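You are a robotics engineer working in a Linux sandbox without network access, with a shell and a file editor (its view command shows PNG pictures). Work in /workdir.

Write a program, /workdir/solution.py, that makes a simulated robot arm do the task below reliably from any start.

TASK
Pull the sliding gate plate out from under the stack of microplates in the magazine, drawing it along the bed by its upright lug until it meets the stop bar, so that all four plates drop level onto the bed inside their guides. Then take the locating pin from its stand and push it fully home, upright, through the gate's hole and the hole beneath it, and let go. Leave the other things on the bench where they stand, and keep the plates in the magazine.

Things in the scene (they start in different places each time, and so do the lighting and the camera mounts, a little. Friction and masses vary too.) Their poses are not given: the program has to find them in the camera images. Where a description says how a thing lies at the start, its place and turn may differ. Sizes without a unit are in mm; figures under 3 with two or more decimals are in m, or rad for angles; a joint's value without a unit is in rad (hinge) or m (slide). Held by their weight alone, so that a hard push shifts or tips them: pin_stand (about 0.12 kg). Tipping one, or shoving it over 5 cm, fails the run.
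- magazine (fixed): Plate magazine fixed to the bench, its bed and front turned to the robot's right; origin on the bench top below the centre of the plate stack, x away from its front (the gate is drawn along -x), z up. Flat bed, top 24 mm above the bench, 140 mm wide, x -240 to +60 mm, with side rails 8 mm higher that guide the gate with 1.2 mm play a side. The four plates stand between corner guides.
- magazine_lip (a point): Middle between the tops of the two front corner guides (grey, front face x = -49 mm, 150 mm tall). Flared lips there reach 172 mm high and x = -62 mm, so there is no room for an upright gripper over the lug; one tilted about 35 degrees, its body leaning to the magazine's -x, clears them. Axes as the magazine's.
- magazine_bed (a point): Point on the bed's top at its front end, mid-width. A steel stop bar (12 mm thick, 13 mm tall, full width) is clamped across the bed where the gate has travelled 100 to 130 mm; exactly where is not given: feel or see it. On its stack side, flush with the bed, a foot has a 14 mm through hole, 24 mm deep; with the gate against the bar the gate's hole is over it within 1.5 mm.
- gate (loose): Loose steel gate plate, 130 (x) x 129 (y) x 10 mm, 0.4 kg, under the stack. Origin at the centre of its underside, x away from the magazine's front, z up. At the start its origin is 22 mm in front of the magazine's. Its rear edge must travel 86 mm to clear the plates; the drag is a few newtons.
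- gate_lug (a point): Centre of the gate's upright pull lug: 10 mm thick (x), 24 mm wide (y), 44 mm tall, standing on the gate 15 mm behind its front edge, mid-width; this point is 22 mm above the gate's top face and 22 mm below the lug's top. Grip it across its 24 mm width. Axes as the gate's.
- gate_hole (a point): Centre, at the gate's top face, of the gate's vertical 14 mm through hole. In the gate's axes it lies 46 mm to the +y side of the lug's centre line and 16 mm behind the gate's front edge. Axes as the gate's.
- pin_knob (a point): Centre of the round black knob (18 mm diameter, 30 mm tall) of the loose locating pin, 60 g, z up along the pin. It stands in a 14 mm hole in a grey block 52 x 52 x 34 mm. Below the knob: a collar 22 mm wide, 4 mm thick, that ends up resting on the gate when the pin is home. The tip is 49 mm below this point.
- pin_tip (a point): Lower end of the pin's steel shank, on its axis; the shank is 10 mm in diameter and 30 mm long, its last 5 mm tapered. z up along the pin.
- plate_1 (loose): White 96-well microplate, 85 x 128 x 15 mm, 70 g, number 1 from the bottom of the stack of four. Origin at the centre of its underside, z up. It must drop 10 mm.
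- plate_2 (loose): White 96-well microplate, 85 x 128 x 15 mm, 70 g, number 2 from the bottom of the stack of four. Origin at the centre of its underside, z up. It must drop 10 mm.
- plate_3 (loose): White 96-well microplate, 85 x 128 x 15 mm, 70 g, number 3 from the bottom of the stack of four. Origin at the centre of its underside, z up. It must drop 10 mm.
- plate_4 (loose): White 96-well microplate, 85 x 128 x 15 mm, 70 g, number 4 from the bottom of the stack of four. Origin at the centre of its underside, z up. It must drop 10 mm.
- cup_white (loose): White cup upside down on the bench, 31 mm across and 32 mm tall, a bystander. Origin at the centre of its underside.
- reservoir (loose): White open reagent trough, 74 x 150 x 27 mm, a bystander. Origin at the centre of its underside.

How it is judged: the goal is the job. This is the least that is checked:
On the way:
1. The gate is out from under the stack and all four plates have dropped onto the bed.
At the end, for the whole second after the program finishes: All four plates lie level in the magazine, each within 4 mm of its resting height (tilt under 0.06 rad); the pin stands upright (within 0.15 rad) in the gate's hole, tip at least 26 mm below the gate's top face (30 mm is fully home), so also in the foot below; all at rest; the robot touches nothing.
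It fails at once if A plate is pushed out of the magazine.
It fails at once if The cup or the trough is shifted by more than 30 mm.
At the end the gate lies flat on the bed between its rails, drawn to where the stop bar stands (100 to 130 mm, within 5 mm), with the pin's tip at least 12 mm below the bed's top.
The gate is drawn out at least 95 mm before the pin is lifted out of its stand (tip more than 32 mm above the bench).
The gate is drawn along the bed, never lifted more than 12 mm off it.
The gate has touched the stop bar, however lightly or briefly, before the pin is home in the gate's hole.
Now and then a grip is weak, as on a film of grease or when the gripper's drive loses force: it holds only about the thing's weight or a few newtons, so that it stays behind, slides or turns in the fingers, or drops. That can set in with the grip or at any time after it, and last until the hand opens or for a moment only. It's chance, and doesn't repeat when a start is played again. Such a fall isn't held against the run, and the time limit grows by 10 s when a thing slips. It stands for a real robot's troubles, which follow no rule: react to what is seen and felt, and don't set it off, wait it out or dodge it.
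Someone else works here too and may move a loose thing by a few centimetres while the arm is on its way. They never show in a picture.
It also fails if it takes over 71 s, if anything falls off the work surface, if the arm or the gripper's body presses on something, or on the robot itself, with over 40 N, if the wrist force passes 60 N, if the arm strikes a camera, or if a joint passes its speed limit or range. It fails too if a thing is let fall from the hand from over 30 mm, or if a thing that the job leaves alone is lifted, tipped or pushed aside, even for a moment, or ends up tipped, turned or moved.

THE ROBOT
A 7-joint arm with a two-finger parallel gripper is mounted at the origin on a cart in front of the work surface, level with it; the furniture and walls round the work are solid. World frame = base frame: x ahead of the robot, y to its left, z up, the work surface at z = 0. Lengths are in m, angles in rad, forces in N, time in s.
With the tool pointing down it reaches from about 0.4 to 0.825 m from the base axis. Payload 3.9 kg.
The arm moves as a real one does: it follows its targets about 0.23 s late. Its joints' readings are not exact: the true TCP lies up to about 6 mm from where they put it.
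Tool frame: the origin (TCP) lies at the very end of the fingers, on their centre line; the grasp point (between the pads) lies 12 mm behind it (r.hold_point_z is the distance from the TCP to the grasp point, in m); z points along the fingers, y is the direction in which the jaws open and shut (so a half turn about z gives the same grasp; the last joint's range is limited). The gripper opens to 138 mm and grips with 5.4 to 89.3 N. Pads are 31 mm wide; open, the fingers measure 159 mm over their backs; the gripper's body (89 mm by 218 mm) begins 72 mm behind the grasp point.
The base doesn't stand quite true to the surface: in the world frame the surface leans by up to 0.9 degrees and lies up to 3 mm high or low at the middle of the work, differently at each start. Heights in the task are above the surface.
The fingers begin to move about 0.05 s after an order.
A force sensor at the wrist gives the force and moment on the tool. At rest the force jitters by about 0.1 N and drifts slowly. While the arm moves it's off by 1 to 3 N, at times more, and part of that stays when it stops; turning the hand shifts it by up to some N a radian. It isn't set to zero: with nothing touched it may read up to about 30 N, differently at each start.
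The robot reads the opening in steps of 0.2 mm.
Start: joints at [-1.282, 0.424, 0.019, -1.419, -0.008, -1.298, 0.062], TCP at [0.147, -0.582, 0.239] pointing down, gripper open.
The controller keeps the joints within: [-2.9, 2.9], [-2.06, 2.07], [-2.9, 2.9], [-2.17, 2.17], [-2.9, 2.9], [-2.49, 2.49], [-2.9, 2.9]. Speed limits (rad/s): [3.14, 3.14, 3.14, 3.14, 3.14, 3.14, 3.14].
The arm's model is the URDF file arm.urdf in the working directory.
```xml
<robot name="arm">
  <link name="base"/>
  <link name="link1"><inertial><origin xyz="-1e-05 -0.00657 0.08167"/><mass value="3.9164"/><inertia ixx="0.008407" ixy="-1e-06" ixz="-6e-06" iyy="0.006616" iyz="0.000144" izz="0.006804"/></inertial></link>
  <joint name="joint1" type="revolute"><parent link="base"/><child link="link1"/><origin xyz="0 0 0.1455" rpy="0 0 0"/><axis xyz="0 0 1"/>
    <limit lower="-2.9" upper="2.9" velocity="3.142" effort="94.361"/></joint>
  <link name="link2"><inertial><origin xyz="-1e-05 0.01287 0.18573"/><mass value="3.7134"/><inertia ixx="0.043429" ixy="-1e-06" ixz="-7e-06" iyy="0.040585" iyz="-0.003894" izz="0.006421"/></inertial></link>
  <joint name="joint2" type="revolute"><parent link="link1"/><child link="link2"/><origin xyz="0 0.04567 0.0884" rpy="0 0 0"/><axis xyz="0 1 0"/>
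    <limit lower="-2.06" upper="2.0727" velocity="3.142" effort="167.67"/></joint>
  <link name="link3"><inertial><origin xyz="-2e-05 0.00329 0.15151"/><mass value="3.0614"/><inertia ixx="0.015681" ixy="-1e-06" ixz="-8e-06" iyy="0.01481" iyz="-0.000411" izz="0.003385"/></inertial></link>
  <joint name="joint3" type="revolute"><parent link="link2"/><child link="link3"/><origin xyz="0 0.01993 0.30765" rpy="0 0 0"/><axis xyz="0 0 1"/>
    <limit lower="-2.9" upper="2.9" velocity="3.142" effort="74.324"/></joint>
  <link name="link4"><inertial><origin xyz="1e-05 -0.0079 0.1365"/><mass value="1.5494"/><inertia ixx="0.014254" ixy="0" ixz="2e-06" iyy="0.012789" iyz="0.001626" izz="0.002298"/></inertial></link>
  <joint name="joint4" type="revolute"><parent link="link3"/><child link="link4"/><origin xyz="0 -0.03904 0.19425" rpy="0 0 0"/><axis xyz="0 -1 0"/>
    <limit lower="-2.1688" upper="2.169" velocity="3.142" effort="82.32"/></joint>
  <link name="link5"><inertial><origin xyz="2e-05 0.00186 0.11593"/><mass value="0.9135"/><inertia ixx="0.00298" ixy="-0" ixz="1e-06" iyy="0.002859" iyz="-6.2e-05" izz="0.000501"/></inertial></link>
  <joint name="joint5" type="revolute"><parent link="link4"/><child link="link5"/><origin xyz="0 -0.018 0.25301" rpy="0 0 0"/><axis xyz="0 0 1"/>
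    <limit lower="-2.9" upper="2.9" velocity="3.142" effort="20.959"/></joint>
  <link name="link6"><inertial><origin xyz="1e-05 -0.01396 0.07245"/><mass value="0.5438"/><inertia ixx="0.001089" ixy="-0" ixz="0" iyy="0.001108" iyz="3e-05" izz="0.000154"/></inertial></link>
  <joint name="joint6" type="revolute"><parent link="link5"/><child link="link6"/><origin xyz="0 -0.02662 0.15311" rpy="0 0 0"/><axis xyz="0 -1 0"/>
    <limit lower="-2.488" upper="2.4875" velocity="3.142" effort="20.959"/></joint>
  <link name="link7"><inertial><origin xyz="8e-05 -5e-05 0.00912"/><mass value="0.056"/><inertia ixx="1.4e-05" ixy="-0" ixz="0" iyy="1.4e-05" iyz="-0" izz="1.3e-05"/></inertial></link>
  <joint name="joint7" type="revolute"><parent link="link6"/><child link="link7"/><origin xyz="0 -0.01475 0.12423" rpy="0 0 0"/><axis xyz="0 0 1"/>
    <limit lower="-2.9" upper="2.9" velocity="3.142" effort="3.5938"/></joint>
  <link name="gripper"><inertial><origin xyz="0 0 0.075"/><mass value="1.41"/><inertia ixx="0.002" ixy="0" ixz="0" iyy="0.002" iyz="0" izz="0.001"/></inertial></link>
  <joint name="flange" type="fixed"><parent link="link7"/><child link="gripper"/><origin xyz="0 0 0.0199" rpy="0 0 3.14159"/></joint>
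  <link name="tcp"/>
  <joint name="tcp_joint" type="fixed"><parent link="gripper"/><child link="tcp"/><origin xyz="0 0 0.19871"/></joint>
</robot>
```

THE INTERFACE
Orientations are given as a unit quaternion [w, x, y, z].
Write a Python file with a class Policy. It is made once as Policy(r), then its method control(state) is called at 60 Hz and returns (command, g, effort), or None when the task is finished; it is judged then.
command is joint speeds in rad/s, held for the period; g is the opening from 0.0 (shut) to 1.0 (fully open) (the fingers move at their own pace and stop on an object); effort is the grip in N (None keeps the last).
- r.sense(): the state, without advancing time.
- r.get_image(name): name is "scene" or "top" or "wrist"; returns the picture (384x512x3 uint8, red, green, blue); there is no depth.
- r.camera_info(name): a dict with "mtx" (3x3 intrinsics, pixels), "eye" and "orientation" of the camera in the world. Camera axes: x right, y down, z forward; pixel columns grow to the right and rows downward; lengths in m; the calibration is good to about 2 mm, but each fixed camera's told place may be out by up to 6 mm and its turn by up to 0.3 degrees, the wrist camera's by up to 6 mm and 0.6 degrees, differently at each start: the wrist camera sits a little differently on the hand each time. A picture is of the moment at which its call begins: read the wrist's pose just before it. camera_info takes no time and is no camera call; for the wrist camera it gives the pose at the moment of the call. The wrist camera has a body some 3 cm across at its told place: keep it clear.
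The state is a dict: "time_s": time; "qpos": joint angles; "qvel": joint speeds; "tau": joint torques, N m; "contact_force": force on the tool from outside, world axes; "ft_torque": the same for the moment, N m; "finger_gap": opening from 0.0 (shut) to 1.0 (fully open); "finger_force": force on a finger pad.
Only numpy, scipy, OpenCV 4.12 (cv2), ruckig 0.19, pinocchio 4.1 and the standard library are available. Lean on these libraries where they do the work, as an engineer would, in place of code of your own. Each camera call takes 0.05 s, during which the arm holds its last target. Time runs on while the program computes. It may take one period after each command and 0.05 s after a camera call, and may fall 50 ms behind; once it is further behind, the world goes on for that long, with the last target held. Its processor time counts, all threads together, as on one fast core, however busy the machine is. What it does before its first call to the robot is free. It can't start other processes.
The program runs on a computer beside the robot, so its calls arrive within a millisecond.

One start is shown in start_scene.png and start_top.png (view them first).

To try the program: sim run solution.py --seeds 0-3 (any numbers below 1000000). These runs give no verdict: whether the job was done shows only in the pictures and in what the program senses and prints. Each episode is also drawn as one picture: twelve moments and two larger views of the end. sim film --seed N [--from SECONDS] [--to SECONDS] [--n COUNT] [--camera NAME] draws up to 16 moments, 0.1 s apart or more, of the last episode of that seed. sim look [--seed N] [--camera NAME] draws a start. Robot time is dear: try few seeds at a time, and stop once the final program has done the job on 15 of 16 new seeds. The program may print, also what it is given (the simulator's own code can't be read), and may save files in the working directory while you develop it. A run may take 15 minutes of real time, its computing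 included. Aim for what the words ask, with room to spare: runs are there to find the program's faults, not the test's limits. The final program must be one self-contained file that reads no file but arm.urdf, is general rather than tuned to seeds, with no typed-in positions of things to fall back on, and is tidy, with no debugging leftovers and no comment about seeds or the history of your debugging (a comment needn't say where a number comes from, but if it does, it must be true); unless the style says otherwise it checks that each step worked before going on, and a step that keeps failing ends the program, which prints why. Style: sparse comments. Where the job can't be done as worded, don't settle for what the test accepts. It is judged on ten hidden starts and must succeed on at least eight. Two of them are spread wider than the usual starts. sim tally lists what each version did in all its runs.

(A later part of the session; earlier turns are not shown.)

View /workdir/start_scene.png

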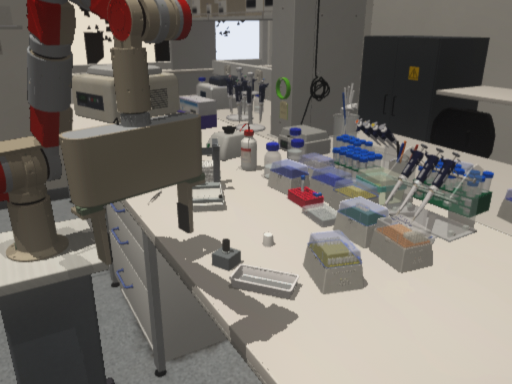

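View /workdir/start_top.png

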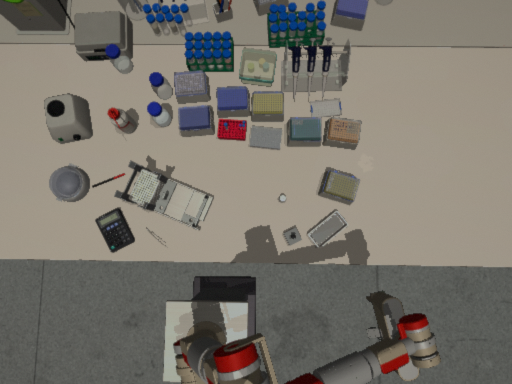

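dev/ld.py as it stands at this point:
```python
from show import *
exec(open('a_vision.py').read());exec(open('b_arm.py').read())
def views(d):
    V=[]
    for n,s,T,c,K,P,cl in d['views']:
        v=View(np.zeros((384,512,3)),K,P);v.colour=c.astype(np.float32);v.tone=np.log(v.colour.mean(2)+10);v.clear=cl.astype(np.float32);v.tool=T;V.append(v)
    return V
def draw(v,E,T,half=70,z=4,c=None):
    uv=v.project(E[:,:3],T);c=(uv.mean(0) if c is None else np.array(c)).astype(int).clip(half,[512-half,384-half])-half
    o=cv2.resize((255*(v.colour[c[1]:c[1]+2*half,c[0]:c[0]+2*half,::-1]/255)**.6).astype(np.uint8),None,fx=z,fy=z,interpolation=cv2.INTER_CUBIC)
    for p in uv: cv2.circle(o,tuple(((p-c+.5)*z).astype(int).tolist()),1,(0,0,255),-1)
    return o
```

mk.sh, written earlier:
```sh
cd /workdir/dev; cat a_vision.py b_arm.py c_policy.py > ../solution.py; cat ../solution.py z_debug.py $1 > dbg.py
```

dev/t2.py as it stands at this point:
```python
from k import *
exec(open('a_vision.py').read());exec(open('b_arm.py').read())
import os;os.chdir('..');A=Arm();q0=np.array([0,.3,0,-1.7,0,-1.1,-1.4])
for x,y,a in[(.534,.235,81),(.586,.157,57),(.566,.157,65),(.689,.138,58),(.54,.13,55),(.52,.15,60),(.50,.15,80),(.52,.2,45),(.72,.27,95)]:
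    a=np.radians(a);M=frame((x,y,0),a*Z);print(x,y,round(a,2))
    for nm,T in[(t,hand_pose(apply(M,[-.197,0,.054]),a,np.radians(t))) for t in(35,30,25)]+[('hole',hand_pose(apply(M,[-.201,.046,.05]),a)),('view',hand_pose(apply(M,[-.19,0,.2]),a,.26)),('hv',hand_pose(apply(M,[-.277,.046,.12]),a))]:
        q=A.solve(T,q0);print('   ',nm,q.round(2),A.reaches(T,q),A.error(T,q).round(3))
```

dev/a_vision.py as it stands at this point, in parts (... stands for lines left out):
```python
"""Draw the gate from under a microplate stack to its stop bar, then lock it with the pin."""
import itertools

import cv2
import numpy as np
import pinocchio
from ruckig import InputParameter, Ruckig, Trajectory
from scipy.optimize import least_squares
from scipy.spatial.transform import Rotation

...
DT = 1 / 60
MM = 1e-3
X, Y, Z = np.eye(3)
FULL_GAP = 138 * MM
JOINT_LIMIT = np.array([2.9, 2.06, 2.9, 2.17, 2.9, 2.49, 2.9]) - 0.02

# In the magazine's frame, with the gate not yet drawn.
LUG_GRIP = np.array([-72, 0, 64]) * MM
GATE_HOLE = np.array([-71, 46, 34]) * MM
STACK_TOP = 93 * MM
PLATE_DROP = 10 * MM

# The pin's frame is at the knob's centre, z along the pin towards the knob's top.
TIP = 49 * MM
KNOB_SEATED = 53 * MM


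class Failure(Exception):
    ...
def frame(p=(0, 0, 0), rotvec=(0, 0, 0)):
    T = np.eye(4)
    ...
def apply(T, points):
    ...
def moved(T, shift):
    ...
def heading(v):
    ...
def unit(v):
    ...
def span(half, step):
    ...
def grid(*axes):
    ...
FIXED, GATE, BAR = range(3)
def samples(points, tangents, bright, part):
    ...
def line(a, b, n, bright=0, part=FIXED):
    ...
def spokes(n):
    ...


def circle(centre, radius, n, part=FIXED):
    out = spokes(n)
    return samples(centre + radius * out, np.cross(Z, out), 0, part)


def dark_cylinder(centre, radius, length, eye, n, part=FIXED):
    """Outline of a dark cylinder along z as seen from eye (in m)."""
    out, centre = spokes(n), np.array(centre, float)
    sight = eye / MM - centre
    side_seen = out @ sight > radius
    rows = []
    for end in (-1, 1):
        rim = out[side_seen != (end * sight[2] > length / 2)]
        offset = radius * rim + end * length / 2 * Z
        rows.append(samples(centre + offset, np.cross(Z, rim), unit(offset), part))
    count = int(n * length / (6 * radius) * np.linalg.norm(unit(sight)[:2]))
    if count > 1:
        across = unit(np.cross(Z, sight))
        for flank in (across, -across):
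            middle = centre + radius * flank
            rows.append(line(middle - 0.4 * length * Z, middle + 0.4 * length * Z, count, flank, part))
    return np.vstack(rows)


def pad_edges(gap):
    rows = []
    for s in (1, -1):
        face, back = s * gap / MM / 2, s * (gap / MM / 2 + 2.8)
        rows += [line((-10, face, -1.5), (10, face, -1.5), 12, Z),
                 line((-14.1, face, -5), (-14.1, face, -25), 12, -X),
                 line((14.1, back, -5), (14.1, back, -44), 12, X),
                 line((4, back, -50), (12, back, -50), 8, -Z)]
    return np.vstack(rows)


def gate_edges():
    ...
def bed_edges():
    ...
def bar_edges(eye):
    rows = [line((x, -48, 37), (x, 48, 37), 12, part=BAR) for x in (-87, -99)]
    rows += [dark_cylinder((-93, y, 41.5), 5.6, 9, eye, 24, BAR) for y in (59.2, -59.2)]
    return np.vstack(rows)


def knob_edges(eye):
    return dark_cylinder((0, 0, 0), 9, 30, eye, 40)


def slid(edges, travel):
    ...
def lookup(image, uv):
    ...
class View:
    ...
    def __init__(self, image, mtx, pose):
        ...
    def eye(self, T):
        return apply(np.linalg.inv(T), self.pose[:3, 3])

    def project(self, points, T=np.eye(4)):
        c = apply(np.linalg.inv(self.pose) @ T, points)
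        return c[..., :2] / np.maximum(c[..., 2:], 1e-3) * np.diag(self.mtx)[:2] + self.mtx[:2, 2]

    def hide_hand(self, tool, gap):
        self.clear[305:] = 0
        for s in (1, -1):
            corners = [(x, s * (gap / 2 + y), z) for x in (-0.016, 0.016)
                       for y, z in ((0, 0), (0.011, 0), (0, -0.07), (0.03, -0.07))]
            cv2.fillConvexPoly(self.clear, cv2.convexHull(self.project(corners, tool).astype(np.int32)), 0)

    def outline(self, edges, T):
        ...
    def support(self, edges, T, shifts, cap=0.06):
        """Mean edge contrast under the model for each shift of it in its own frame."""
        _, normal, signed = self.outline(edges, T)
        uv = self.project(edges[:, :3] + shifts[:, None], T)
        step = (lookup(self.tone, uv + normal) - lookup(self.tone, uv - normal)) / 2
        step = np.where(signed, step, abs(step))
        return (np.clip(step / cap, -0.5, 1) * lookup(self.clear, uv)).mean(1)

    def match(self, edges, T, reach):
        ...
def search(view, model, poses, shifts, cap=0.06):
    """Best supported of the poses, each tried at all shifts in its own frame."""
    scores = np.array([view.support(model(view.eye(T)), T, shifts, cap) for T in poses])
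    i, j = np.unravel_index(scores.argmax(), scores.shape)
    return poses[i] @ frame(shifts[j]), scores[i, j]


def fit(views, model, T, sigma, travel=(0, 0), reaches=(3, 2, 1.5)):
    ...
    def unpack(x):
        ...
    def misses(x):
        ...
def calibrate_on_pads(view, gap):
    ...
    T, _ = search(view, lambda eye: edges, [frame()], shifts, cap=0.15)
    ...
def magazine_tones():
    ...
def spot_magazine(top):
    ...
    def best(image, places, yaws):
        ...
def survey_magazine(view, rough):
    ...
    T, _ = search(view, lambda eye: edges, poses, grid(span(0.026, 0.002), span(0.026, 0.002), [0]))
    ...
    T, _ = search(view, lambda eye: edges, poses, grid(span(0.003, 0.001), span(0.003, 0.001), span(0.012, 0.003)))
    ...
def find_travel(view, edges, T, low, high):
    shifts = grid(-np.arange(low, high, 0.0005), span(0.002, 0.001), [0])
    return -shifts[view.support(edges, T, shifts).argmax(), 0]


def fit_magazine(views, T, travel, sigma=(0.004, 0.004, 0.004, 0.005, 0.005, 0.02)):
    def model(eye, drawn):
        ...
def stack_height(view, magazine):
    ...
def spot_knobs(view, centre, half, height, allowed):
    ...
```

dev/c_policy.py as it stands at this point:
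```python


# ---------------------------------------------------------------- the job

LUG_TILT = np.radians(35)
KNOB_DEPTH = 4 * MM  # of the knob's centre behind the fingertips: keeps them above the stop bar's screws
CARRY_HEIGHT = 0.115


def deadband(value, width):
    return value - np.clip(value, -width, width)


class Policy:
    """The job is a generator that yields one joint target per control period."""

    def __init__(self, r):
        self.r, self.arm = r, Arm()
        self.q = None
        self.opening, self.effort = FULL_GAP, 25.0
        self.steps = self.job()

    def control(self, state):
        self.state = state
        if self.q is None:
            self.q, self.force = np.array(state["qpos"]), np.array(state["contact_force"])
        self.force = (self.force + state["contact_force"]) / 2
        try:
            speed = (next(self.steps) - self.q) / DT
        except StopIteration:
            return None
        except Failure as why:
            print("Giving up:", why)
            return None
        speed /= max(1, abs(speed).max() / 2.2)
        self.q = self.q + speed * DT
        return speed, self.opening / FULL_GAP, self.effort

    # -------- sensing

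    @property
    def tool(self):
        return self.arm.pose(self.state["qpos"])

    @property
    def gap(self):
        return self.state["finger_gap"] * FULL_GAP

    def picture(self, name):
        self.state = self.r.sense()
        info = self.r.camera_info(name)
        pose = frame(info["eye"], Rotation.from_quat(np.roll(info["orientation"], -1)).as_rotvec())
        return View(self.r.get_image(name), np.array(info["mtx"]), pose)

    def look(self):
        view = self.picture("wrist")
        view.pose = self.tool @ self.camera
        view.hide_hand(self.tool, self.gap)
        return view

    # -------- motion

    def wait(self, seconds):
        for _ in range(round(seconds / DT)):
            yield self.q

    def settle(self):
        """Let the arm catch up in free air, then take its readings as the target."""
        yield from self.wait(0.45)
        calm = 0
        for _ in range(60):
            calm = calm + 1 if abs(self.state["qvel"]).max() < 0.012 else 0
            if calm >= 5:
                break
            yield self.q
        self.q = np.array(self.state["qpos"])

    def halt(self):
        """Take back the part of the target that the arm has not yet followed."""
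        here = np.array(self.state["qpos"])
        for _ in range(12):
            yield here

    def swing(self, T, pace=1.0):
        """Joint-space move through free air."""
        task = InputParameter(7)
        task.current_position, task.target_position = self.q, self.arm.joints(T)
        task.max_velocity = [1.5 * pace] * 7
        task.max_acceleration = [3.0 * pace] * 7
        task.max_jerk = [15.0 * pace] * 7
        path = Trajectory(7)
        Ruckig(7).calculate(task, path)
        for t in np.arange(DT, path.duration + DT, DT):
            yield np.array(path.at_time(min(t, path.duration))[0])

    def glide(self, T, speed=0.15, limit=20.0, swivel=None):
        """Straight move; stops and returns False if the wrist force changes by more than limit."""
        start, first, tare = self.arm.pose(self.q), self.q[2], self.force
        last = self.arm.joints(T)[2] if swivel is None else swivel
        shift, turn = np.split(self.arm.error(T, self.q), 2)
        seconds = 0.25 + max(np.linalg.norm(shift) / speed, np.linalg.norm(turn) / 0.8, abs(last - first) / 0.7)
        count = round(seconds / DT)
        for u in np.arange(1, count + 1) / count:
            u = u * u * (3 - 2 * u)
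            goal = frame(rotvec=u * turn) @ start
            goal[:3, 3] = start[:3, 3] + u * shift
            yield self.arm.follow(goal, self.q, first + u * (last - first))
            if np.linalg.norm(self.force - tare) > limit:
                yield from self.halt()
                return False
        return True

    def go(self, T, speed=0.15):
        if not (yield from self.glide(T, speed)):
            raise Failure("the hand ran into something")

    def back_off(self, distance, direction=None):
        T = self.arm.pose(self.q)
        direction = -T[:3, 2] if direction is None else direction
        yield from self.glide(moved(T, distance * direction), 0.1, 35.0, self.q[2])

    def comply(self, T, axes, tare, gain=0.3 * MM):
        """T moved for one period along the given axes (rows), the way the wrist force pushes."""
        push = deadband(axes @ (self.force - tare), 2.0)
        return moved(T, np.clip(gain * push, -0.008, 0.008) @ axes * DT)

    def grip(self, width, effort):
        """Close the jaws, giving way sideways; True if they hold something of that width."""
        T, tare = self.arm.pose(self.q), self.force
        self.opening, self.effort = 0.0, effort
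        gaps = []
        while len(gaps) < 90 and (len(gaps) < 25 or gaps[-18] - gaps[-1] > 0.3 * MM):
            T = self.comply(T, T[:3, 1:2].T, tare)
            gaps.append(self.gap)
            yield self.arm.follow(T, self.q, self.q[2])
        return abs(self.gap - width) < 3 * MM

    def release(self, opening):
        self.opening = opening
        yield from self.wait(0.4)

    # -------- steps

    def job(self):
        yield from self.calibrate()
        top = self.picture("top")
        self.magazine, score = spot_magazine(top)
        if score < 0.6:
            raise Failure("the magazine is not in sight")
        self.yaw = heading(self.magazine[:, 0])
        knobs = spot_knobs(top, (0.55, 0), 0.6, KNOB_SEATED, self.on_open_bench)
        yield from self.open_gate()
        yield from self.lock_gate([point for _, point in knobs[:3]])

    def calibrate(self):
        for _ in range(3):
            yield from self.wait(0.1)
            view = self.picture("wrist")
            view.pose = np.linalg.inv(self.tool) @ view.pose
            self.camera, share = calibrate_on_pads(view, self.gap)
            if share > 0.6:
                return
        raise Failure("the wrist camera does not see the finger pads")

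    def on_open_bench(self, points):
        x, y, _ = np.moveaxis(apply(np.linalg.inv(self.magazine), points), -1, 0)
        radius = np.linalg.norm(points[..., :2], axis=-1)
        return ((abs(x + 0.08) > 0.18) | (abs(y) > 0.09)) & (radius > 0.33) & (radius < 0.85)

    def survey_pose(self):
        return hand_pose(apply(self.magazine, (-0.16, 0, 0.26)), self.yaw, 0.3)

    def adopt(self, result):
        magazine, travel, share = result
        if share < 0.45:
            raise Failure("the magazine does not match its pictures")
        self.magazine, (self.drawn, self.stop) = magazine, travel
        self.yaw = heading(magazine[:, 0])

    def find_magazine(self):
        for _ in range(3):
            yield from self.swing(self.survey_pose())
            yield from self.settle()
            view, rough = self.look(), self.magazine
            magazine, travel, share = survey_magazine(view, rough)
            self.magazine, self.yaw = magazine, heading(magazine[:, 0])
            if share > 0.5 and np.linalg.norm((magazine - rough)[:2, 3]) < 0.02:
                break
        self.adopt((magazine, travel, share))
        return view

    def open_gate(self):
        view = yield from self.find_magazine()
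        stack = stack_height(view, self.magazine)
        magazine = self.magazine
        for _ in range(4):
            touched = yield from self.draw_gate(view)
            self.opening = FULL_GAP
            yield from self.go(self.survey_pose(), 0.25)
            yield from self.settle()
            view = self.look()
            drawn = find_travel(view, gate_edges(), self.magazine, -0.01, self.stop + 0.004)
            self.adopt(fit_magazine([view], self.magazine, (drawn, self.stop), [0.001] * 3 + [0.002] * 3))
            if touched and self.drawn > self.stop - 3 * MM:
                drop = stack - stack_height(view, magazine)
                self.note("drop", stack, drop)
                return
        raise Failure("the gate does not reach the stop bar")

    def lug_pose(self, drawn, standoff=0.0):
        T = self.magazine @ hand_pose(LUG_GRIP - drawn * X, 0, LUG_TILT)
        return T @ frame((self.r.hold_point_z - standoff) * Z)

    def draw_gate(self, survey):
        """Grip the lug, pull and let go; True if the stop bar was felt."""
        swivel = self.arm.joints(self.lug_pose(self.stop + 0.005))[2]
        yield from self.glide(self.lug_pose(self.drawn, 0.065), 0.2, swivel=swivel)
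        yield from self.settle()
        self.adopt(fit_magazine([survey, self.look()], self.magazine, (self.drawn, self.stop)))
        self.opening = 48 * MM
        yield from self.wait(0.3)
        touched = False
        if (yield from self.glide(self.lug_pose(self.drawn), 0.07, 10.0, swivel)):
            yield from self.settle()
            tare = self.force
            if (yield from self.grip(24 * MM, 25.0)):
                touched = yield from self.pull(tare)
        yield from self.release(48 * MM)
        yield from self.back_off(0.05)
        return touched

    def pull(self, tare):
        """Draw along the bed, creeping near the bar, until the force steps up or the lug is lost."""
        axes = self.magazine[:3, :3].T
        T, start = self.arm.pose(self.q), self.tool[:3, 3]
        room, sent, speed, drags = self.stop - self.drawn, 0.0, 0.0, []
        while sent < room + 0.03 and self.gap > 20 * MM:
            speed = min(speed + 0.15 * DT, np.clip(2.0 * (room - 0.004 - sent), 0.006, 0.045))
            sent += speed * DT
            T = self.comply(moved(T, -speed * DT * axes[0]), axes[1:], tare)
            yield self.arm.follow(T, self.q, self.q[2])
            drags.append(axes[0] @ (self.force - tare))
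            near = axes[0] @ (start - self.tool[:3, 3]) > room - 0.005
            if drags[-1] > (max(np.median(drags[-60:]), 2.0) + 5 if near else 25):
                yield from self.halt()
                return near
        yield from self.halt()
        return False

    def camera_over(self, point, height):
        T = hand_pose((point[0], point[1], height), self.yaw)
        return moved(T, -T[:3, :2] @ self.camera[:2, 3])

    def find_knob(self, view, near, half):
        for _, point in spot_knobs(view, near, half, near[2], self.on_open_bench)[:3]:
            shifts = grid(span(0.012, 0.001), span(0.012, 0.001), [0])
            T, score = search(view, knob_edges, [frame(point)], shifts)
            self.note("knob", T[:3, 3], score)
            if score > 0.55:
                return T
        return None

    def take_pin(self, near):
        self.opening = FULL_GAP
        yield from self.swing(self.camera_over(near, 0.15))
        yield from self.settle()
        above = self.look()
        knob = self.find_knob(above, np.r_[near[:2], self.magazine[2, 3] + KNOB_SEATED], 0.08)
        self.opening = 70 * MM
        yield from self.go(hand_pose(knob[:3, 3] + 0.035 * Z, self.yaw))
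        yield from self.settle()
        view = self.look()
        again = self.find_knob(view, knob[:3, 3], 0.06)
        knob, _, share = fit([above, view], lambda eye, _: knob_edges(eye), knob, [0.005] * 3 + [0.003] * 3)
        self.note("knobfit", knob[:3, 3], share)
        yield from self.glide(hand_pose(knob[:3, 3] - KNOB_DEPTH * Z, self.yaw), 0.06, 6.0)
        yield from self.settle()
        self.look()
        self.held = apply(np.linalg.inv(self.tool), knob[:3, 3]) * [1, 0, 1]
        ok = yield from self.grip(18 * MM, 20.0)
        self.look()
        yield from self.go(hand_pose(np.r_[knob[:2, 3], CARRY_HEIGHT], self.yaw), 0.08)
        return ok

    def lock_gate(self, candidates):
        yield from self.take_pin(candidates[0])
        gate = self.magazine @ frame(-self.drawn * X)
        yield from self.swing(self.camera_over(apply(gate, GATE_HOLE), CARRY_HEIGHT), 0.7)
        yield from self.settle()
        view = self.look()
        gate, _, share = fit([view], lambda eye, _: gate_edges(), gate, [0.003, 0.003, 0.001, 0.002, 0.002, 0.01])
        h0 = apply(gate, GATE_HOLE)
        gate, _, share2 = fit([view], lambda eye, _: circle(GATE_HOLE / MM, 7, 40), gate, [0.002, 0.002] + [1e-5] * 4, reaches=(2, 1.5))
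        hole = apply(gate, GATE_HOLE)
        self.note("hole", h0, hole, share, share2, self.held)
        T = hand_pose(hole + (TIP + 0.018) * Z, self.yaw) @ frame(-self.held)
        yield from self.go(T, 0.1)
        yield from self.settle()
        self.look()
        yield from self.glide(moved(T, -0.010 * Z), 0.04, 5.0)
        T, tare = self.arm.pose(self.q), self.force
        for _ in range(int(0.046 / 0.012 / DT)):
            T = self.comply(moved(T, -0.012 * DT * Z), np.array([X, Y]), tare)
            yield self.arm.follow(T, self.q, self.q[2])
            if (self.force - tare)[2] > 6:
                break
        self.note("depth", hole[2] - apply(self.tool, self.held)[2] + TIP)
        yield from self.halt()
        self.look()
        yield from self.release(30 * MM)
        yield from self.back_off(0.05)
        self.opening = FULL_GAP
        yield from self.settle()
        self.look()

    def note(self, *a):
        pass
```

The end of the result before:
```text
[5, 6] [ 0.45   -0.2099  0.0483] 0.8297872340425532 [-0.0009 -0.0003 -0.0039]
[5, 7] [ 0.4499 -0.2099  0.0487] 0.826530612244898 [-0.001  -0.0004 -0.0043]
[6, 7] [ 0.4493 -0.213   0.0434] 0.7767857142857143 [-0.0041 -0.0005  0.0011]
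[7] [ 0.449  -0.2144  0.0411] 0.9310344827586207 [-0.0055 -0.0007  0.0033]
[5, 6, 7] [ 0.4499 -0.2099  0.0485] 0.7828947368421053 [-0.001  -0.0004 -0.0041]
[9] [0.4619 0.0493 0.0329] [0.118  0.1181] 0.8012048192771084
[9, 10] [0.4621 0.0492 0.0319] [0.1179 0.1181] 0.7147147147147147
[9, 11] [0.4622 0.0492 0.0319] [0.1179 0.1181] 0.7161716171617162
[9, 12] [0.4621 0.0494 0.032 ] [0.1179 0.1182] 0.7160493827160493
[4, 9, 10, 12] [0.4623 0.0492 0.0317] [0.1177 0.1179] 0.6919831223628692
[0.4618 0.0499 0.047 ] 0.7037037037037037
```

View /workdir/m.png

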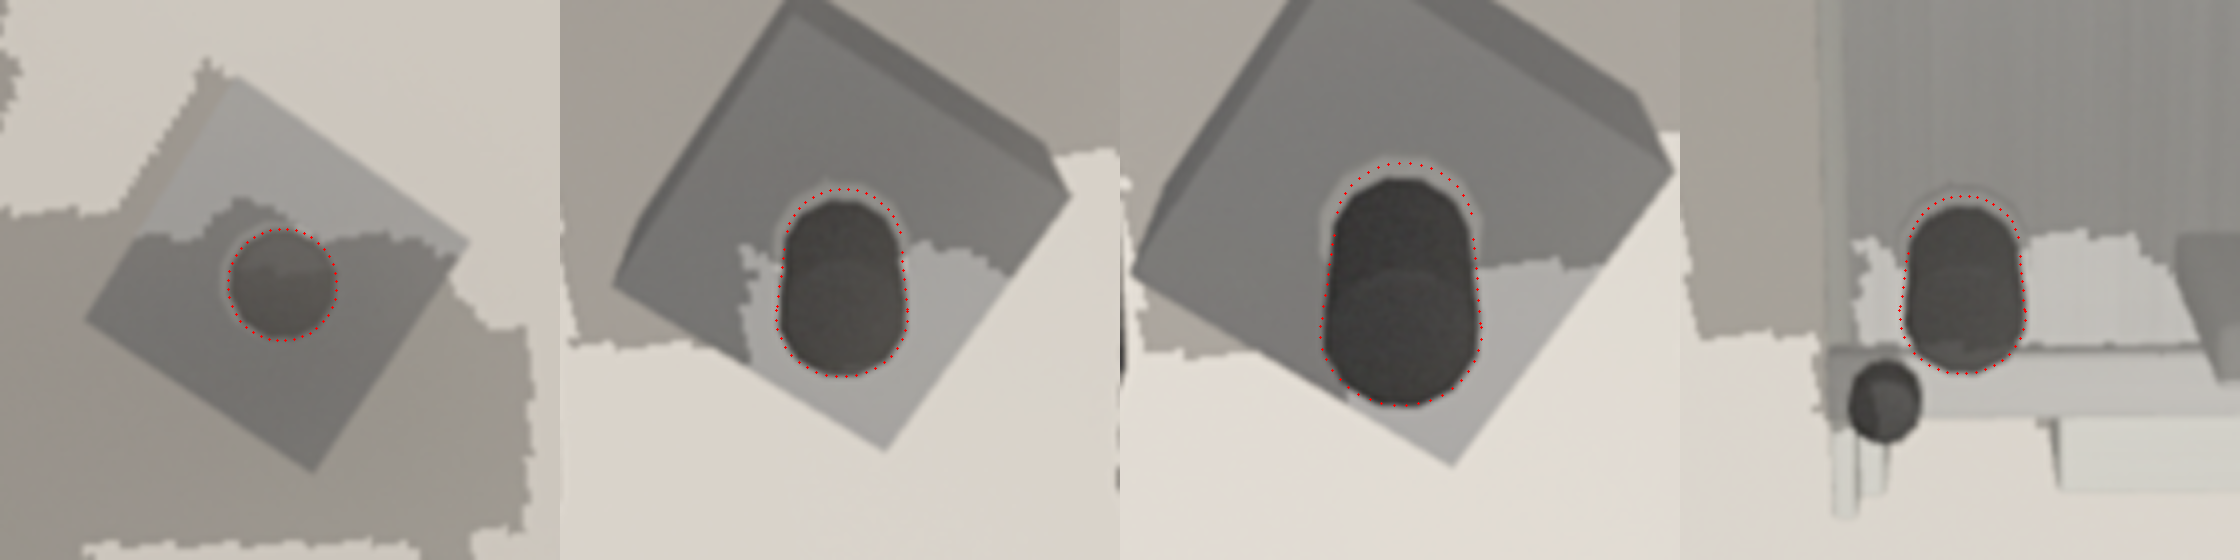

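```bash
cd /workdir/dev; cat > t3.py <<'E'
from ld import *
d=load(-1);V=views(d)
for ids,p in(([5,6,7],np.array([450,-210,36,62,8.7])),([12,11],np.array([461.8,49.8,36,62,8.7]))):
  def mod(p,v): 
    E=dark_cylinder((0,0,0),9,28,v.eye(frame((p0[0]*MM,p0[1]*MM,.05))),60)
    E[:,:2]*=p[4]/9;E[:,2]=((E[:,2]/.028+.5)*(p[3]-p[2])+p[2])*MM;E[:,:2]+=p[:2]*MM;return E
  p0=p.copy()
  for R in(3,2,2):
    Ms=[V[i].match(mod(p,V[i]),np.eye(4),R) for i in ids]
    r=least_squares(lambda p:np.concatenate([((V[i].project(mod(p,V[i])[:,:3])-m[0])*m[1]).sum(1)[m[2]&m[3]] for i,m in zip(ids,Ms)]+[(p-p0)[:2]*(10 if 12 in ids else 0)]),p,loss='soft_l1',f_scale=.4);p=r.x
  print(p,np.median(abs(r.fun)))
  if 5 in ids: I=[draw(V[i],mod(p,V[i]),np.eye(4),40,7) for i in ids]
# stand top square
def sq(p):
    c=[np.r_[p[:2],p[2]]+p[4]*2**.5*np.array([np.cos(a),np.sin(a),0]) for a in p[3]+np.arange(5)*np.pi/2]
    return np.vstack([line(c[i]*.9+c[i+1]*.1,c[i]*.1+c[i+1]*.9,12) for i in range(4)])
best=max((V[5].support(sq(np.array([450+dx,-210+dy,31,a,26])),np.eye(4),np.zeros((1,3)))[0],a,dx,dy) for a in np.arange(0,1.6,.03) for dx in(-1,0,1) for dy in(-1,0,1));p=np.array([450+best[2],-210+best[3],31,best[1],26.])
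ids=[5,6,7]
for R in(2,2,1.5):
    Ms=[V[i].match(sq(p),np.eye(4),R) for i in ids]
    r=least_squares(lambda p:np.concatenate([((V[i].project(sq(p)[:,:3])-m[0])*m[1]).sum(1)[m[2]&m[3]] for i,m in zip(ids,Ms)]),p,loss='soft_l1',f_scale=.4);p=r.x
print(p);I.append(draw(V[7],sq(p),np.eye(4),70,4))
cv2.imwrite('../m.png',np.hstack(I))
E
python3 t3.py
```

View /workdir/m.png

```text
[ 449.9077 -209.7097   38.9006   64.5683    8.7758] 0.23531380453849937
[461.8684  49.8191  36.7313  63.0429   8.7635] 0.2985762834249996
[ 449.3434 -209.8296   32.0252    0.0507   25.9946]
```

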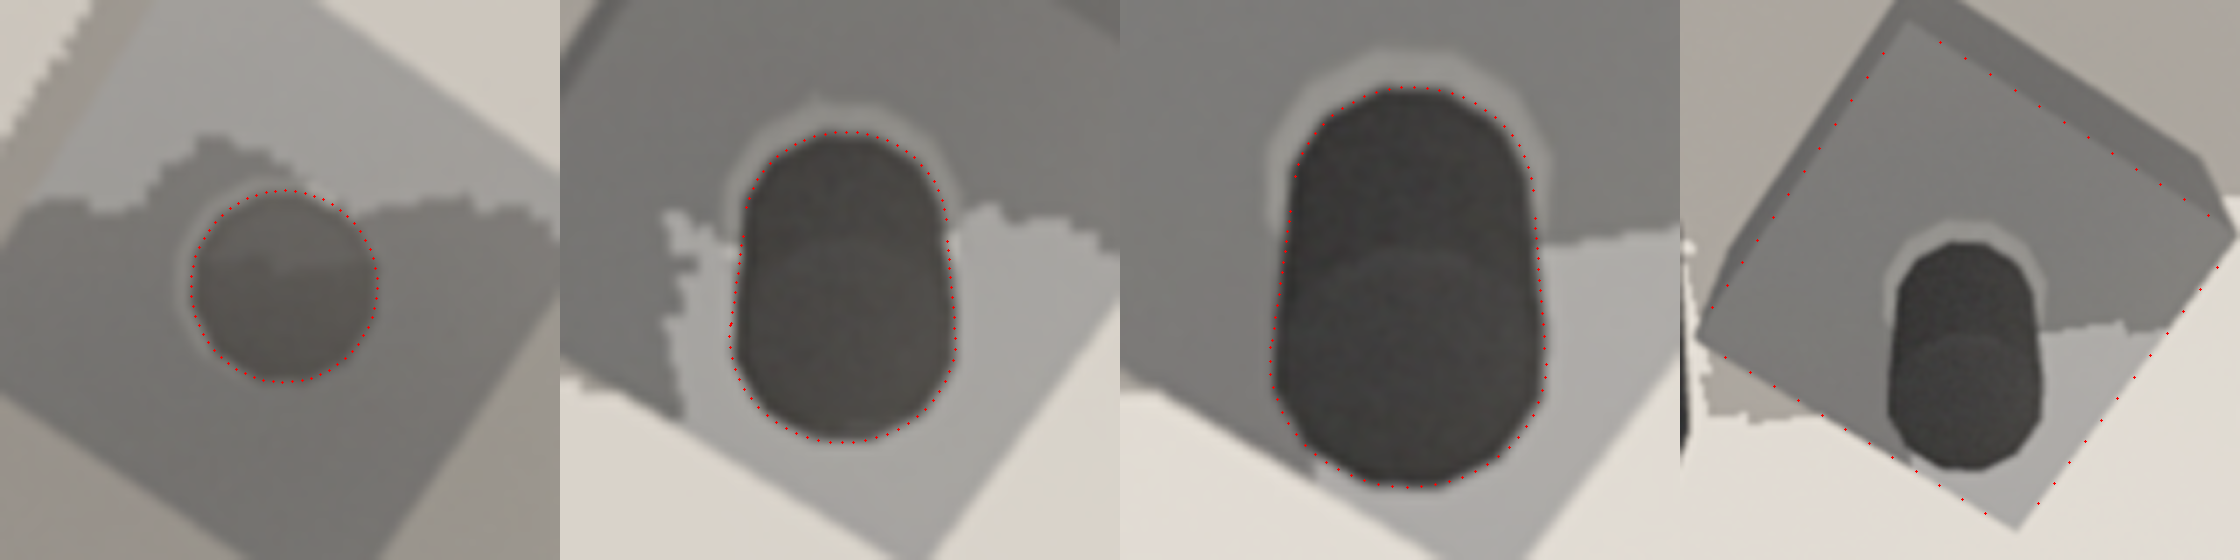

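```bash
cd /workdir/dev; python3 - <<'E'
s=open('a_vision.py').read()
a=s.index('def dark_cylinder');b=s.index('def pad_edges')
s=s[:a]+'''def cylinder(centre, radius, length, eye, n, dark=True, part=FIXED):
    """Outline of a cylinder along z as seen from eye (in m)."""
    out, centre = spokes(n), np.array(centre, float)
    sight = eye / MM - centre
    side_seen = out @ sight > radius
    rows = []
    for end in (-1, 1):
        rim = out[side_seen != (end * sight[2] > length / 2)]
        offset = radius * rim + end * length / 2 * Z
        rows.append(samples(centre + offset, np.cross(Z, rim), dark * unit(offset), part))
    count = int(n * length / (6 * radius) * np.linalg.norm(unit(sight)[:2]))
    if count > 1:
        across = unit(np.cross(Z, sight))
        for flank in (across, -across):
            middle = centre + radius * flank
            rows.append(line(middle - 0.4 * length * Z, middle + 0.4 * length * Z, count, dark * flank, part))
    return np.vstack(rows)


'''+s[b:]
s=s.replace("dark_cylinder((-93, y, 41.5), 5.6, 9, eye, 24, BAR) for y in (59.2, -59.2)]","cylinder(screw / MM, 5.6, 9, eye, 24, part=BAR) for screw in SCREWS]")
s=s.replace("STACK_TOP = 93 * MM\nPLATE_DROP = 10 * MM\n","SCREWS = np.array([[-93, 59.2, 41.5], [-93, -59.2, 41.5]]) * MM  # their heads, were the bar at the gate\n")
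s=s.replace('''    return dark_cylinder((0, 0, 0), 9, 30, eye, 40)
''','''    return cylinder((0, 0, 0), 8.75, 26, eye, 40)


def pin_edges(eye):
    """Knob, collar and shank, less what the parts hide of each other."""
    steel = np.vstack([cylinder((0, 0, -17), 10.8, 4, eye, 32, False), cylinder((0, 0, -31.5), 5, 25, eye, 16, False)])
    rays = (steel[:, None, :3] + unit(eye - steel[:, None, :3]) * np.arange(0.002, 0.06, 0.001)[:, None]) / MM
    off_axis, along = np.linalg.norm(rays[..., :2], axis=-1), rays[..., 2]
    hidden = (off_axis < 9.5) & (abs(along) < 15) | (off_axis < 10.5) & (abs(along + 17) < 2)
    return np.vstack([knob_edges(eye), steel[~hidden.any(1)]])
''')
s=s.replace('''for each shift of it in its own frame."""
        _, normal, signed = self.outline(edges, T)
        uv = self.project(edges[:, :3] + shifts[:, None], T)''','''for each shift of its pose."""
        _, normal, signed = self.outline(edges, T)
        uv = self.project(apply(T, edges[:, :3]) + shifts[:, None])''')
s=s.replace("all shifts in its own frame.","all shifts.").replace("return poses[i] @ frame(shifts[j]), scores[i, j]","return moved(poses[i], shifts[j]), scores[i, j]")
s=s.replace("view.support(edges, T, shifts).argmax(), 0]","view.support(edges, T, shifts @ T[:3, :3].T).argmax(), 0]")
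s=s.replace("import itertools\n\n","")
s=s.replace('''    def hide_hand(self, tool, gap):
''','''    def hide_hand(self, tool, gap):
''')
s+='''

def sight_pin(view, near, half, allowed):
    """The best match to an upright or a lying pin around a point, or None."""
    shifts = grid(span(0.009, 0.001), span(0.009, 0.001), [0])
    best, best_score = None, 0.5
    for _, point in spot_knobs(view, near, half, near[2], allowed)[:3]:
        T, score = search(view, knob_edges, [frame(point)], shifts, 0.12)
        if score < 0.8:
            lying = [frame(point, yaw * Z) @ frame(rotvec=np.pi / 2 * Y) for yaw in np.radians(np.arange(0, 360, 10))]
            flat, _ = search(view, pin_edges, lying, shifts[::3] * 0.7)
            flat, flat_score = search(view, knob_edges, [flat], shifts * 0.2, 0.12)
            if flat_score > score:
                T, score = flat, flat_score
        if score > best_score:
            best, best_score = T, score
    return best


def upright(pin):
    return pin[2, 2] > 0.7


def fit_pin(views, pin, sigma):
    model = knob_edges if upright(pin) else pin_edges
    pin, _, share = fit(views, lambda eye, _: model(eye), pin, sigma)
    return pin, share


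def fit_held_pin(view, tool, held):
    """The pin's pose in the hand, where it may have slid along or turned between the pads."""
    def model(eye, _=None):
        edges = pin_edges(eye)
        return edges[abs(edges[:, 1]) < 6 * MM]

    def slides(reach, step):
        return grid(span(0.002, 0.001), [0], span(reach, step)) @ (tool @ held)[:3, :3].T

    pin, score = search(view, model, [tool @ held], slides(0.002, 0.001))
    turned = [tool @ held @ frame(rotvec=turn * Y) for turn in span(0.5, 0.05)]
    slipped, slipped_score = search(view, model, turned, slides(0.024, 0.001))
    pin = slipped if slipped_score > score + 0.2 else tool @ held
    pin, _, _ = fit([view], model, pin, [0.0004, 0.0003, 0.0015, 0.002, 0.01, 1e-4])
    return np.linalg.inv(tool) @ pin


def fit_hole(view, gate):
    gate, _, share = fit([view], lambda *_: gate_edges(), gate, [0.003, 0.003, 0.001, 0.002, 0.002, 0.01])
    rim = circle(GATE_HOLE / MM, 7, 40)
    gate, _, _ = fit([view], lambda *_: rim, gate, [0.001, 0.001] + [1e-5] * 4, reaches=(2, 1.5))
    return apply(gate, GATE_HOLE), share


def clutter(top, points):
    """Share of the points that the top view shows on or beside the outline of something."""
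    edges = cv2.morphologyEx(top.tone, cv2.MORPH_GRADIENT, np.ones((5, 5))) > 0.15
    return lookup(edges.astype(np.float32), top.project(points)).mean(-1)
'''
open('a_vision.py','w').write(s)

s=open('c_policy.py').read()
s=s[:s.index('    def camera_over')]
s=s.replace('''KNOB_DEPTH = 4 * MM''','''SCOOP_TILT = np.radians(40)
KNOB_DEPTH = 3 * MM''')
s=s.replace('''        self.q = None
''','''        self.q, self.rests = None, 0
''')
s=s.replace('''then take its readings as the target."""''','''then trim the offset between its targets and its readings."""''')
s=s.replace('''        self.q = np.array(self.state["qpos"])

    def halt''','''        self.rests += 1
        self.q = self.q + (self.state["qpos"] - self.q) / min(self.rests, 3)

    def halt''')
s=s.replace('''        top = self.picture("top")
        self.magazine, score = spot_magazine(top)''','''        self.top = self.picture("top")
        self.magazine, score = spot_magazine(self.top)''')
s=s.replace('''        knobs = spot_knobs(top, (0.55, 0), 0.6, KNOB_SEATED, self.on_open_bench)
        yield from self.open_gate()
        yield from self.lock_gate([point for _, point in knobs[:3]])
''','''        knobs = spot_knobs(self.top, (0.55, 0), 0.6, KNOB_SEATED, self.off_magazine)
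        if not knobs:
            raise Failure("the pin is not in sight")
        yield from self.open_gate()
        yield from self.lock_gate(knobs[0][1])
        print("Done: the gate is drawn, the plates are down and the pin is home.")
''')
a=s.index('    def on_open_bench');b=s.index('    def survey_pose')
s=s[:a]+'''    def off_magazine(self, points):
        x, y, _ = np.moveaxis(apply(np.linalg.inv(self.magazine), points), -1, 0)
        return in_reach(points) & ((abs(x + 0.08) > 0.18) | (abs(y) > 0.09))

    def off_dark_parts(self, points):
        local = apply(np.linalg.inv(self.magazine), points)[..., :2]
        on_screw = np.linalg.norm(local[..., None, :] - (SCREWS - self.stop * X)[:, :2], axis=-1).min(-1) < 0.011
        return in_reach(points) & ~on_screw & (abs(local) > [0.075, 0.1]).any(-1)

'''+s[b:]
s=s.replace('''class Policy:''','''def in_reach(points):
    radius = np.linalg.norm(points[..., :2], axis=-1)
    return (radius > 0.33) & (radius < 0.85)


def scoop_pose(pin):
    """Slanted grip on a lying pin's knob, from which the hand can turn it upright."""
    yaw = heading(pin[:, 2])
    return hand_pose(apply(frame(pin[:3, 3], yaw * Z), (-0.007, 0, 0.003)), yaw, -SCOOP_TILT)


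def scoop_footprint(pin):
    """The bench under the fingers and under the hand's body in that grip."""
    fingers = grid(np.arange(-0.06, 0.07, 0.01), span(0.04, 0.01), [0])
    body = grid(np.arange(0.08, 0.22, 0.02), span(0.12, 0.02), [0.04])
    return apply(frame(pin[:3, 3] * [1, 1, 0], heading(pin[:, 2]) * Z), np.vstack([fingers, body]))


class Policy:''')
s=s.replace('''                drop = stack - stack_height(view, magazine)
                self.note("drop", stack, drop)
''','''                drop = stack - stack_height(view, magazine)
                self.note("drop", stack, drop)
                if drop.mean() < 5 * MM or drop.min() < 3 * MM:
                    raise Failure("the gate is drawn but the plates have not dropped")
''')
s=s.replace('''        yield from self.glide(self.lug_pose(self.drawn, 0.065), 0.2, swivel=swivel)
''','''        yield from self.go(self.lug_pose(self.drawn, 0.065), 0.2, swivel)
''').replace('''    def go(self, T, speed=0.15):
        if not (yield from self.glide(T, speed)):''','''    def go(self, T, speed=0.15, swivel=None):
        if not (yield from self.glide(T, speed, 20.0, swivel)):''')
s+='''    def lock_gate(self, near):
        self.hole = apply(self.magazine, GATE_HOLE - self.drawn * X)
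        lost = False
        for _ in range(7):
            pin = yield from self.find_pin(near, lost)
            if pin is None:
                lost = True
                continue
            if self.is_home(pin):
                return
            near, lost = pin[:3, 3], False
            if not upright(pin) and not self.can_scoop(pin):
                near = yield from self.lay_out(pin)
            elif (yield from self.take_pin(pin)):
                if (yield from self.insert_pin()):
                    return
                near, lost = self.last_held, True
        raise Failure("the pin cannot be found" if pin is None else "the pin does not go home")

    def is_home(self, pin):
        offset = pin[:3, 3] - self.hole - (KNOB_SEATED - GATE_HOLE[2]) * Z
        return pin[2, 2] > 0.98 and np.linalg.norm(offset[:2]) < 5 * MM and abs(offset[2]) < 6 * MM

    def camera_over(self, point, height, ahead=0.0):
        T = hand_pose((point[0], point[1], height), self.yaw)
        return moved(T, T[:3, :2] @ ([ahead, 0] - self.camera[:2, 3]))

    def view_from(self, T):
        """Look from T, or from as near to it as the arm reaches."""
        while self.arm.solve(T) is None and np.linalg.norm(T[:2, 3]) < 0.5:
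            T = moved(T, 0.01 * unit(T[:3, 3] * [1, 1, 0]))
        yield from self.swing(T, 0.7 if self.holding else 1.0)
        yield from self.settle()
        return self.look()

    def find_pin(self, near, lost):
        """The pin's pose from two views, the second with the hand just above it; None if they disagree."""
        self.opening = FULL_GAP
        if lost:
            view = yield from self.view_from(self.camera_over(near, 0.3, 0.08))
            pin = sight_pin(view, np.r_[near[:2], 0.025], 0.24, self.off_dark_parts)
            if pin is None:
                return None
            near = pin[:3, 3]
        first = yield from self.view_from(self.camera_over(near, 0.15, 0.025))
        pin = sight_pin(first, near, 0.08, self.off_dark_parts)
        self.note("first", None if pin is None else pin[:3, 2:].T)
        if pin is None:
            return None
        height = max(pin[2, 3] + 0.04, 0.09 if self.off_magazine(pin[:3, 3]) else 0.115)
        second = yield from self.view_from(hand_pose(np.r_[pin[:2, 3], height], self.yaw))
        ray = unit(pin[:3, 3] - first.pose[:3, 3])
        shifts = span(0.045, 0.001)[:, None, None] * ray + grid(span(0.002, 0.002), span(0.002, 0.002), [0])
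        pin, score = search(second, knob_edges, [pin], shifts.reshape(-1, 3), 0.12)
        lean = 0.003 if upright(pin) and self.off_magazine(pin[:3, 3]) else 0.04
        pin, share = fit_pin([first, second], pin, [0.005] * 3 + [lean] * 3)
        self.note("pin", pin[:3, 2:].T, score, share)
        return pin if score > 0.5 and share > 0.45 else None

    @property
    def holding(self):
        return self.opening == 0 and self.gap > 14 * MM

    def close_on(self, pin, T):
        """Come down on the pin with the hand at T, check that it is still there and lift it."""
        roomy = upright(pin) and self.off_magazine(pin[:3, 3])
        self.opening = 70 * MM if roomy else 32 * MM
        if not roomy:
            yield from self.view_from(moved(T, 0.06 * Z))
        arrived = yield from self.glide(T, 0.05, 6.0)
        if not arrived:
            yield from self.back_off(0.002, Z)
        yield from self.settle()
        ok = self.tool[2, 3] < T[2, 3] + 0.006
        if ok and roomy:
            pin, score = search(self.look(), knob_edges, [pin], grid(span(0.003, 0.0005), span(0.003, 0.0005), [0]), 0.12)
            self.note("last", pin[:3, 3], score)
            ok = score > 0.55
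        if ok:
            held = np.linalg.inv(self.tool) @ pin
            self.held = frame(held[:3, 3] * [1, 0, 1], np.arctan2(held[0, 2], held[2, 2]) * Y)
            opening = self.opening
            ok = yield from self.grip(18 * MM, 30.0)
            if not ok:
                yield from self.release(opening)
        yield from self.back_off(max(CARRY_HEIGHT - self.tool[2, 3], 0.04), Z)
        yield from self.wait(0.2)
        return ok and self.holding

    def take_pin(self, pin):
        T = hand_pose(pin[:3, 3] - KNOB_DEPTH * Z, self.yaw) if upright(pin) else scoop_pose(pin)
        return (yield from self.close_on(pin, T))

    def can_scoop(self, pin):
        T = scoop_pose(pin)
        return (self.off_magazine(scoop_footprint(pin)).mean() > 0.97 and clutter(self.top, scoop_footprint(pin)) < 0.12
                and self.arm.solve(T) is not None and self.arm.solve(moved(T, 0.1 * Z)) is not None)

    def lay_out(self, pin):
        """Move a lying pin to a free spot and heading at which it can be scooped; returns where it is."""
        spots = [frame(np.r_[place, self.magazine[2, 3] + 0.01], yaw * Z) @ frame(rotvec=np.pi / 2 * Y)
                 for place in pin[:2, 3] + grid(span(0.2, 0.04), span(0.2, 0.04)) for yaw in span(2.0, 0.4)]
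        costs = clutter(self.top, np.array([scoop_footprint(spot) for spot in spots]))
        costs += [0.2 * np.linalg.norm(spot[:3, 3] - pin[:3, 3]) for spot in spots]
        for spot in (spots[i] for i in np.argsort(costs)[:60] if self.can_scoop(spots[i])):
            for flip in (0, np.pi):
                lift, place = (hand_pose(P[:3, 3] - 0.006 * Z, heading(P[:, 2]) + flip) for P in (pin, spot))
                if self.arm.solve(lift) is None or self.arm.solve(place) is None:
                    continue
                if not (yield from self.close_on(pin, lift)):
                    return pin[:3, 3]
                yield from self.view_from(moved(place, 0.07 * Z))
                if self.holding:
                    yield from self.go(moved(place, 0.02 * Z), 0.1)
                    yield from self.press_down(0.032)
                    yield from self.release(32 * MM)
                    yield from self.back_off(0.08)
                return self.last_held * [1, 1, 0] + spot[2, 3] * Z
        raise Failure("there is no room to pick up the fallen pin")

    def press_down(self, distance):
        """Descend slowly, giving way sideways; True if stopped by contact."""
        T, tare = self.arm.pose(self.q), self.force
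        for _ in range(round(distance / 0.015 / DT)):
            T = self.comply(moved(T, -0.015 * DT * Z), np.array([X, Y]), tare)
            yield self.arm.follow(T, self.q, self.q[2])
            if (self.force - tare)[2] > 5:
                yield from self.halt()
                return True
        yield from self.wait(0.3)
        return (self.force - tare)[2] > 5

    def upright_hold(self, tip):
        """Tool pose that holds the pin upright with its tip at the given point."""
        return frame(tip + TIP * Z, (self.yaw + np.pi) * Z) @ np.linalg.inv(self.held)

    def insert_pin(self):
        """Push the held pin into the gate's hole and let go; True if it is then seen to be home."""
        T = self.upright_hold(self.hole + 0.04 * Z)
        view = yield from self.view_from(moved(T, -self.camera[0, 3] * self.magazine[:3, 0]))
        gate = self.magazine @ frame(-self.drawn * X)
        self.hole, share = fit_hole(view, gate)
        self.note("hole", self.hole, share, self.held[:3, 2:].T)
        if share < 0.4:
            raise Failure("the gate's hole is no longer at the stop bar")
        for offset in np.array([(0, 0, 0), (1, 0, 0), (-1, 0, 0), (0, 1, 0), (0, -1, 0)]) * 3 * MM:
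            if not self.holding:
                return False
            self.held = fit_held_pin(view, self.tool, self.held)
            self.note("held", self.held[:3, 2:].T)
            yield from self.go(self.upright_hold(self.hole + self.magazine[:3, :3] @ offset + 0.018 * Z), 0.1)
            yield from self.settle()
            # A slanted hand would land on the stop bar, so it lets the pin slide the last way.
            slanted = self.tool[2, 2] > -0.95
            yield from self.press_down(0.018 + (0.019 if slanted else 0.035))
            view = self.look()
            pin = self.tool @ fit_held_pin(view, self.tool, self.held)
            depth = self.hole[2] - apply(pin, -TIP * Z)[2]
            self.note("depth", depth, self.hole[2] - apply(self.tool @ self.held, -TIP * Z)[2])
            if depth > (0.014 if slanted else 0.022) or not self.holding:
                return (yield from self.let_go())
            yield from self.back_off(max(depth, 0) + 0.018, Z)
            yield from self.settle()
            view = self.look()
        raise Failure("the pin does not enter the hole")

    def let_go(self):
        yield from self.release(30 * MM)
        yield from self.back_off(0.055)
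        self.opening = FULL_GAP
        yield from self.settle()
        seated = frame(self.hole + (KNOB_SEATED - GATE_HOLE[2]) * Z)
        shifts = grid(span(0.001, 0.001), span(0.001, 0.001), span(0.024, 0.001))
        pin, score = search(self.look(), knob_edges, [seated], shifts, 0.12)
        self.note("final", (pin - seated)[:3, 3], score)
        return score > 0.5 and self.is_home(pin)

    def note(self, *a):
        pass
'''
s=s.replace('''        try:
            speed =''','''        if self.holding:
            self.last_held = self.tool[:3, 3]
        try:
            speed =''')
open('c_policy.py','w').write(s)
E
sh mk.sh; python3 -c "
from ld import *
import time
d=load(-1);V=views(d)
held=frame((-.001,0,-.007),np.pi*Y);I=[]
for i in(8,9,10,11):
  for h in(held,frame((0,0,-.007),np.pi*Y),held@frame((0,0,.008)),held@frame(rotvec=.2*Y)):
    t=time.process_time();h=fit_held_pin(V[i],V[i].tool,h);print(i,h[:3,2:].T.ravel(),apply(h,-TIP*Z),time.process_time()-t)
  h=fit_held_pin(V[i],V[i].tool,held);T=V[i].tool@h;I.append(draw(V[i],pin_edges(V[i].eye(T)),T,50,5))
cv2.imwrite('../m.png',np.hstack(I))
"
```

View /workdir/m.png

```text
8 [ 0.0954  0.0001 -0.9954  0.0001 -0.     -0.0104] [-0.0046 -0.0001  0.0384] 0.10585718099999997
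8 [ 0.0954  0.0001 -0.9954  0.0001 -0.     -0.0104] [-0.0046 -0.0001  0.0384] 0.10628822900000001
8 [ 0.0954  0.0001 -0.9954  0.0001 -0.     -0.0104] [-0.0046 -0.0001  0.0384] 0.10720026999999988
8 [ 0.0971  0.0001 -0.9953  0.0004 -0.0001 -0.0111] [-0.0043 -0.0001  0.0376] 0.11176843400000003
9 [ 0.0019  0.0004 -1.     -0.001  -0.0002 -0.0072] [-0.0011 -0.0003  0.0418] 0.0943656690000001
9 [ 0.0058  0.0004 -1.     -0.0003 -0.0002 -0.0085] [-0.0006 -0.0002  0.0405] 0.0800270740000002
9 [-0.0056  0.0004 -1.     -0.0028 -0.0002 -0.0038] [-0.0025 -0.0002  0.0452] 0.095728598
9 [-0.0017  0.0004 -1.     -0.0017 -0.0002 -0.0058] [-0.0016 -0.0002  0.0432] 0.09257042999999987
10 [-0.0014  0.0003 -1.     -0.001  -0.0002 -0.0072] [-0.0009 -0.0002  0.0418] 0.10034106200000004
10 [ 0.0025  0.0003 -1.     -0.0003 -0.0002 -0.0085] [-0.0004 -0.0002  0.0405] 0.09706877999999985
10 [ 0.0946 -0.     -0.9955 -0.0009 -0.     -0.0085] [-0.0056 -0.      0.0403] 0.0921456140000001
10 [ 0.0963 -0.0001 -0.9954  0.0004  0.     -0.0111] [-0.0043  0.      0.0377] 0.09676532000000027
11 [ 0.001   0.0002 -1.     -0.001  -0.0002 -0.0072] [-0.0011 -0.0002  0.0418] 0.0911008050000004
11 [ 0.0051  0.0001 -1.     -0.0004 -0.0001 -0.0085] [-0.0006 -0.0001  0.0405] 0.09219913800000024
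11 [ 0.1023  0.0001 -0.9947  0.001  -0.     -0.0124] [-0.0041 -0.      0.0363] 0.07044380299999986
11 [ 0.0992  0.0001 -0.9951  0.0004 -0.     -0.0112] [-0.0045 -0.      0.0375] 0.06537645099999967
```

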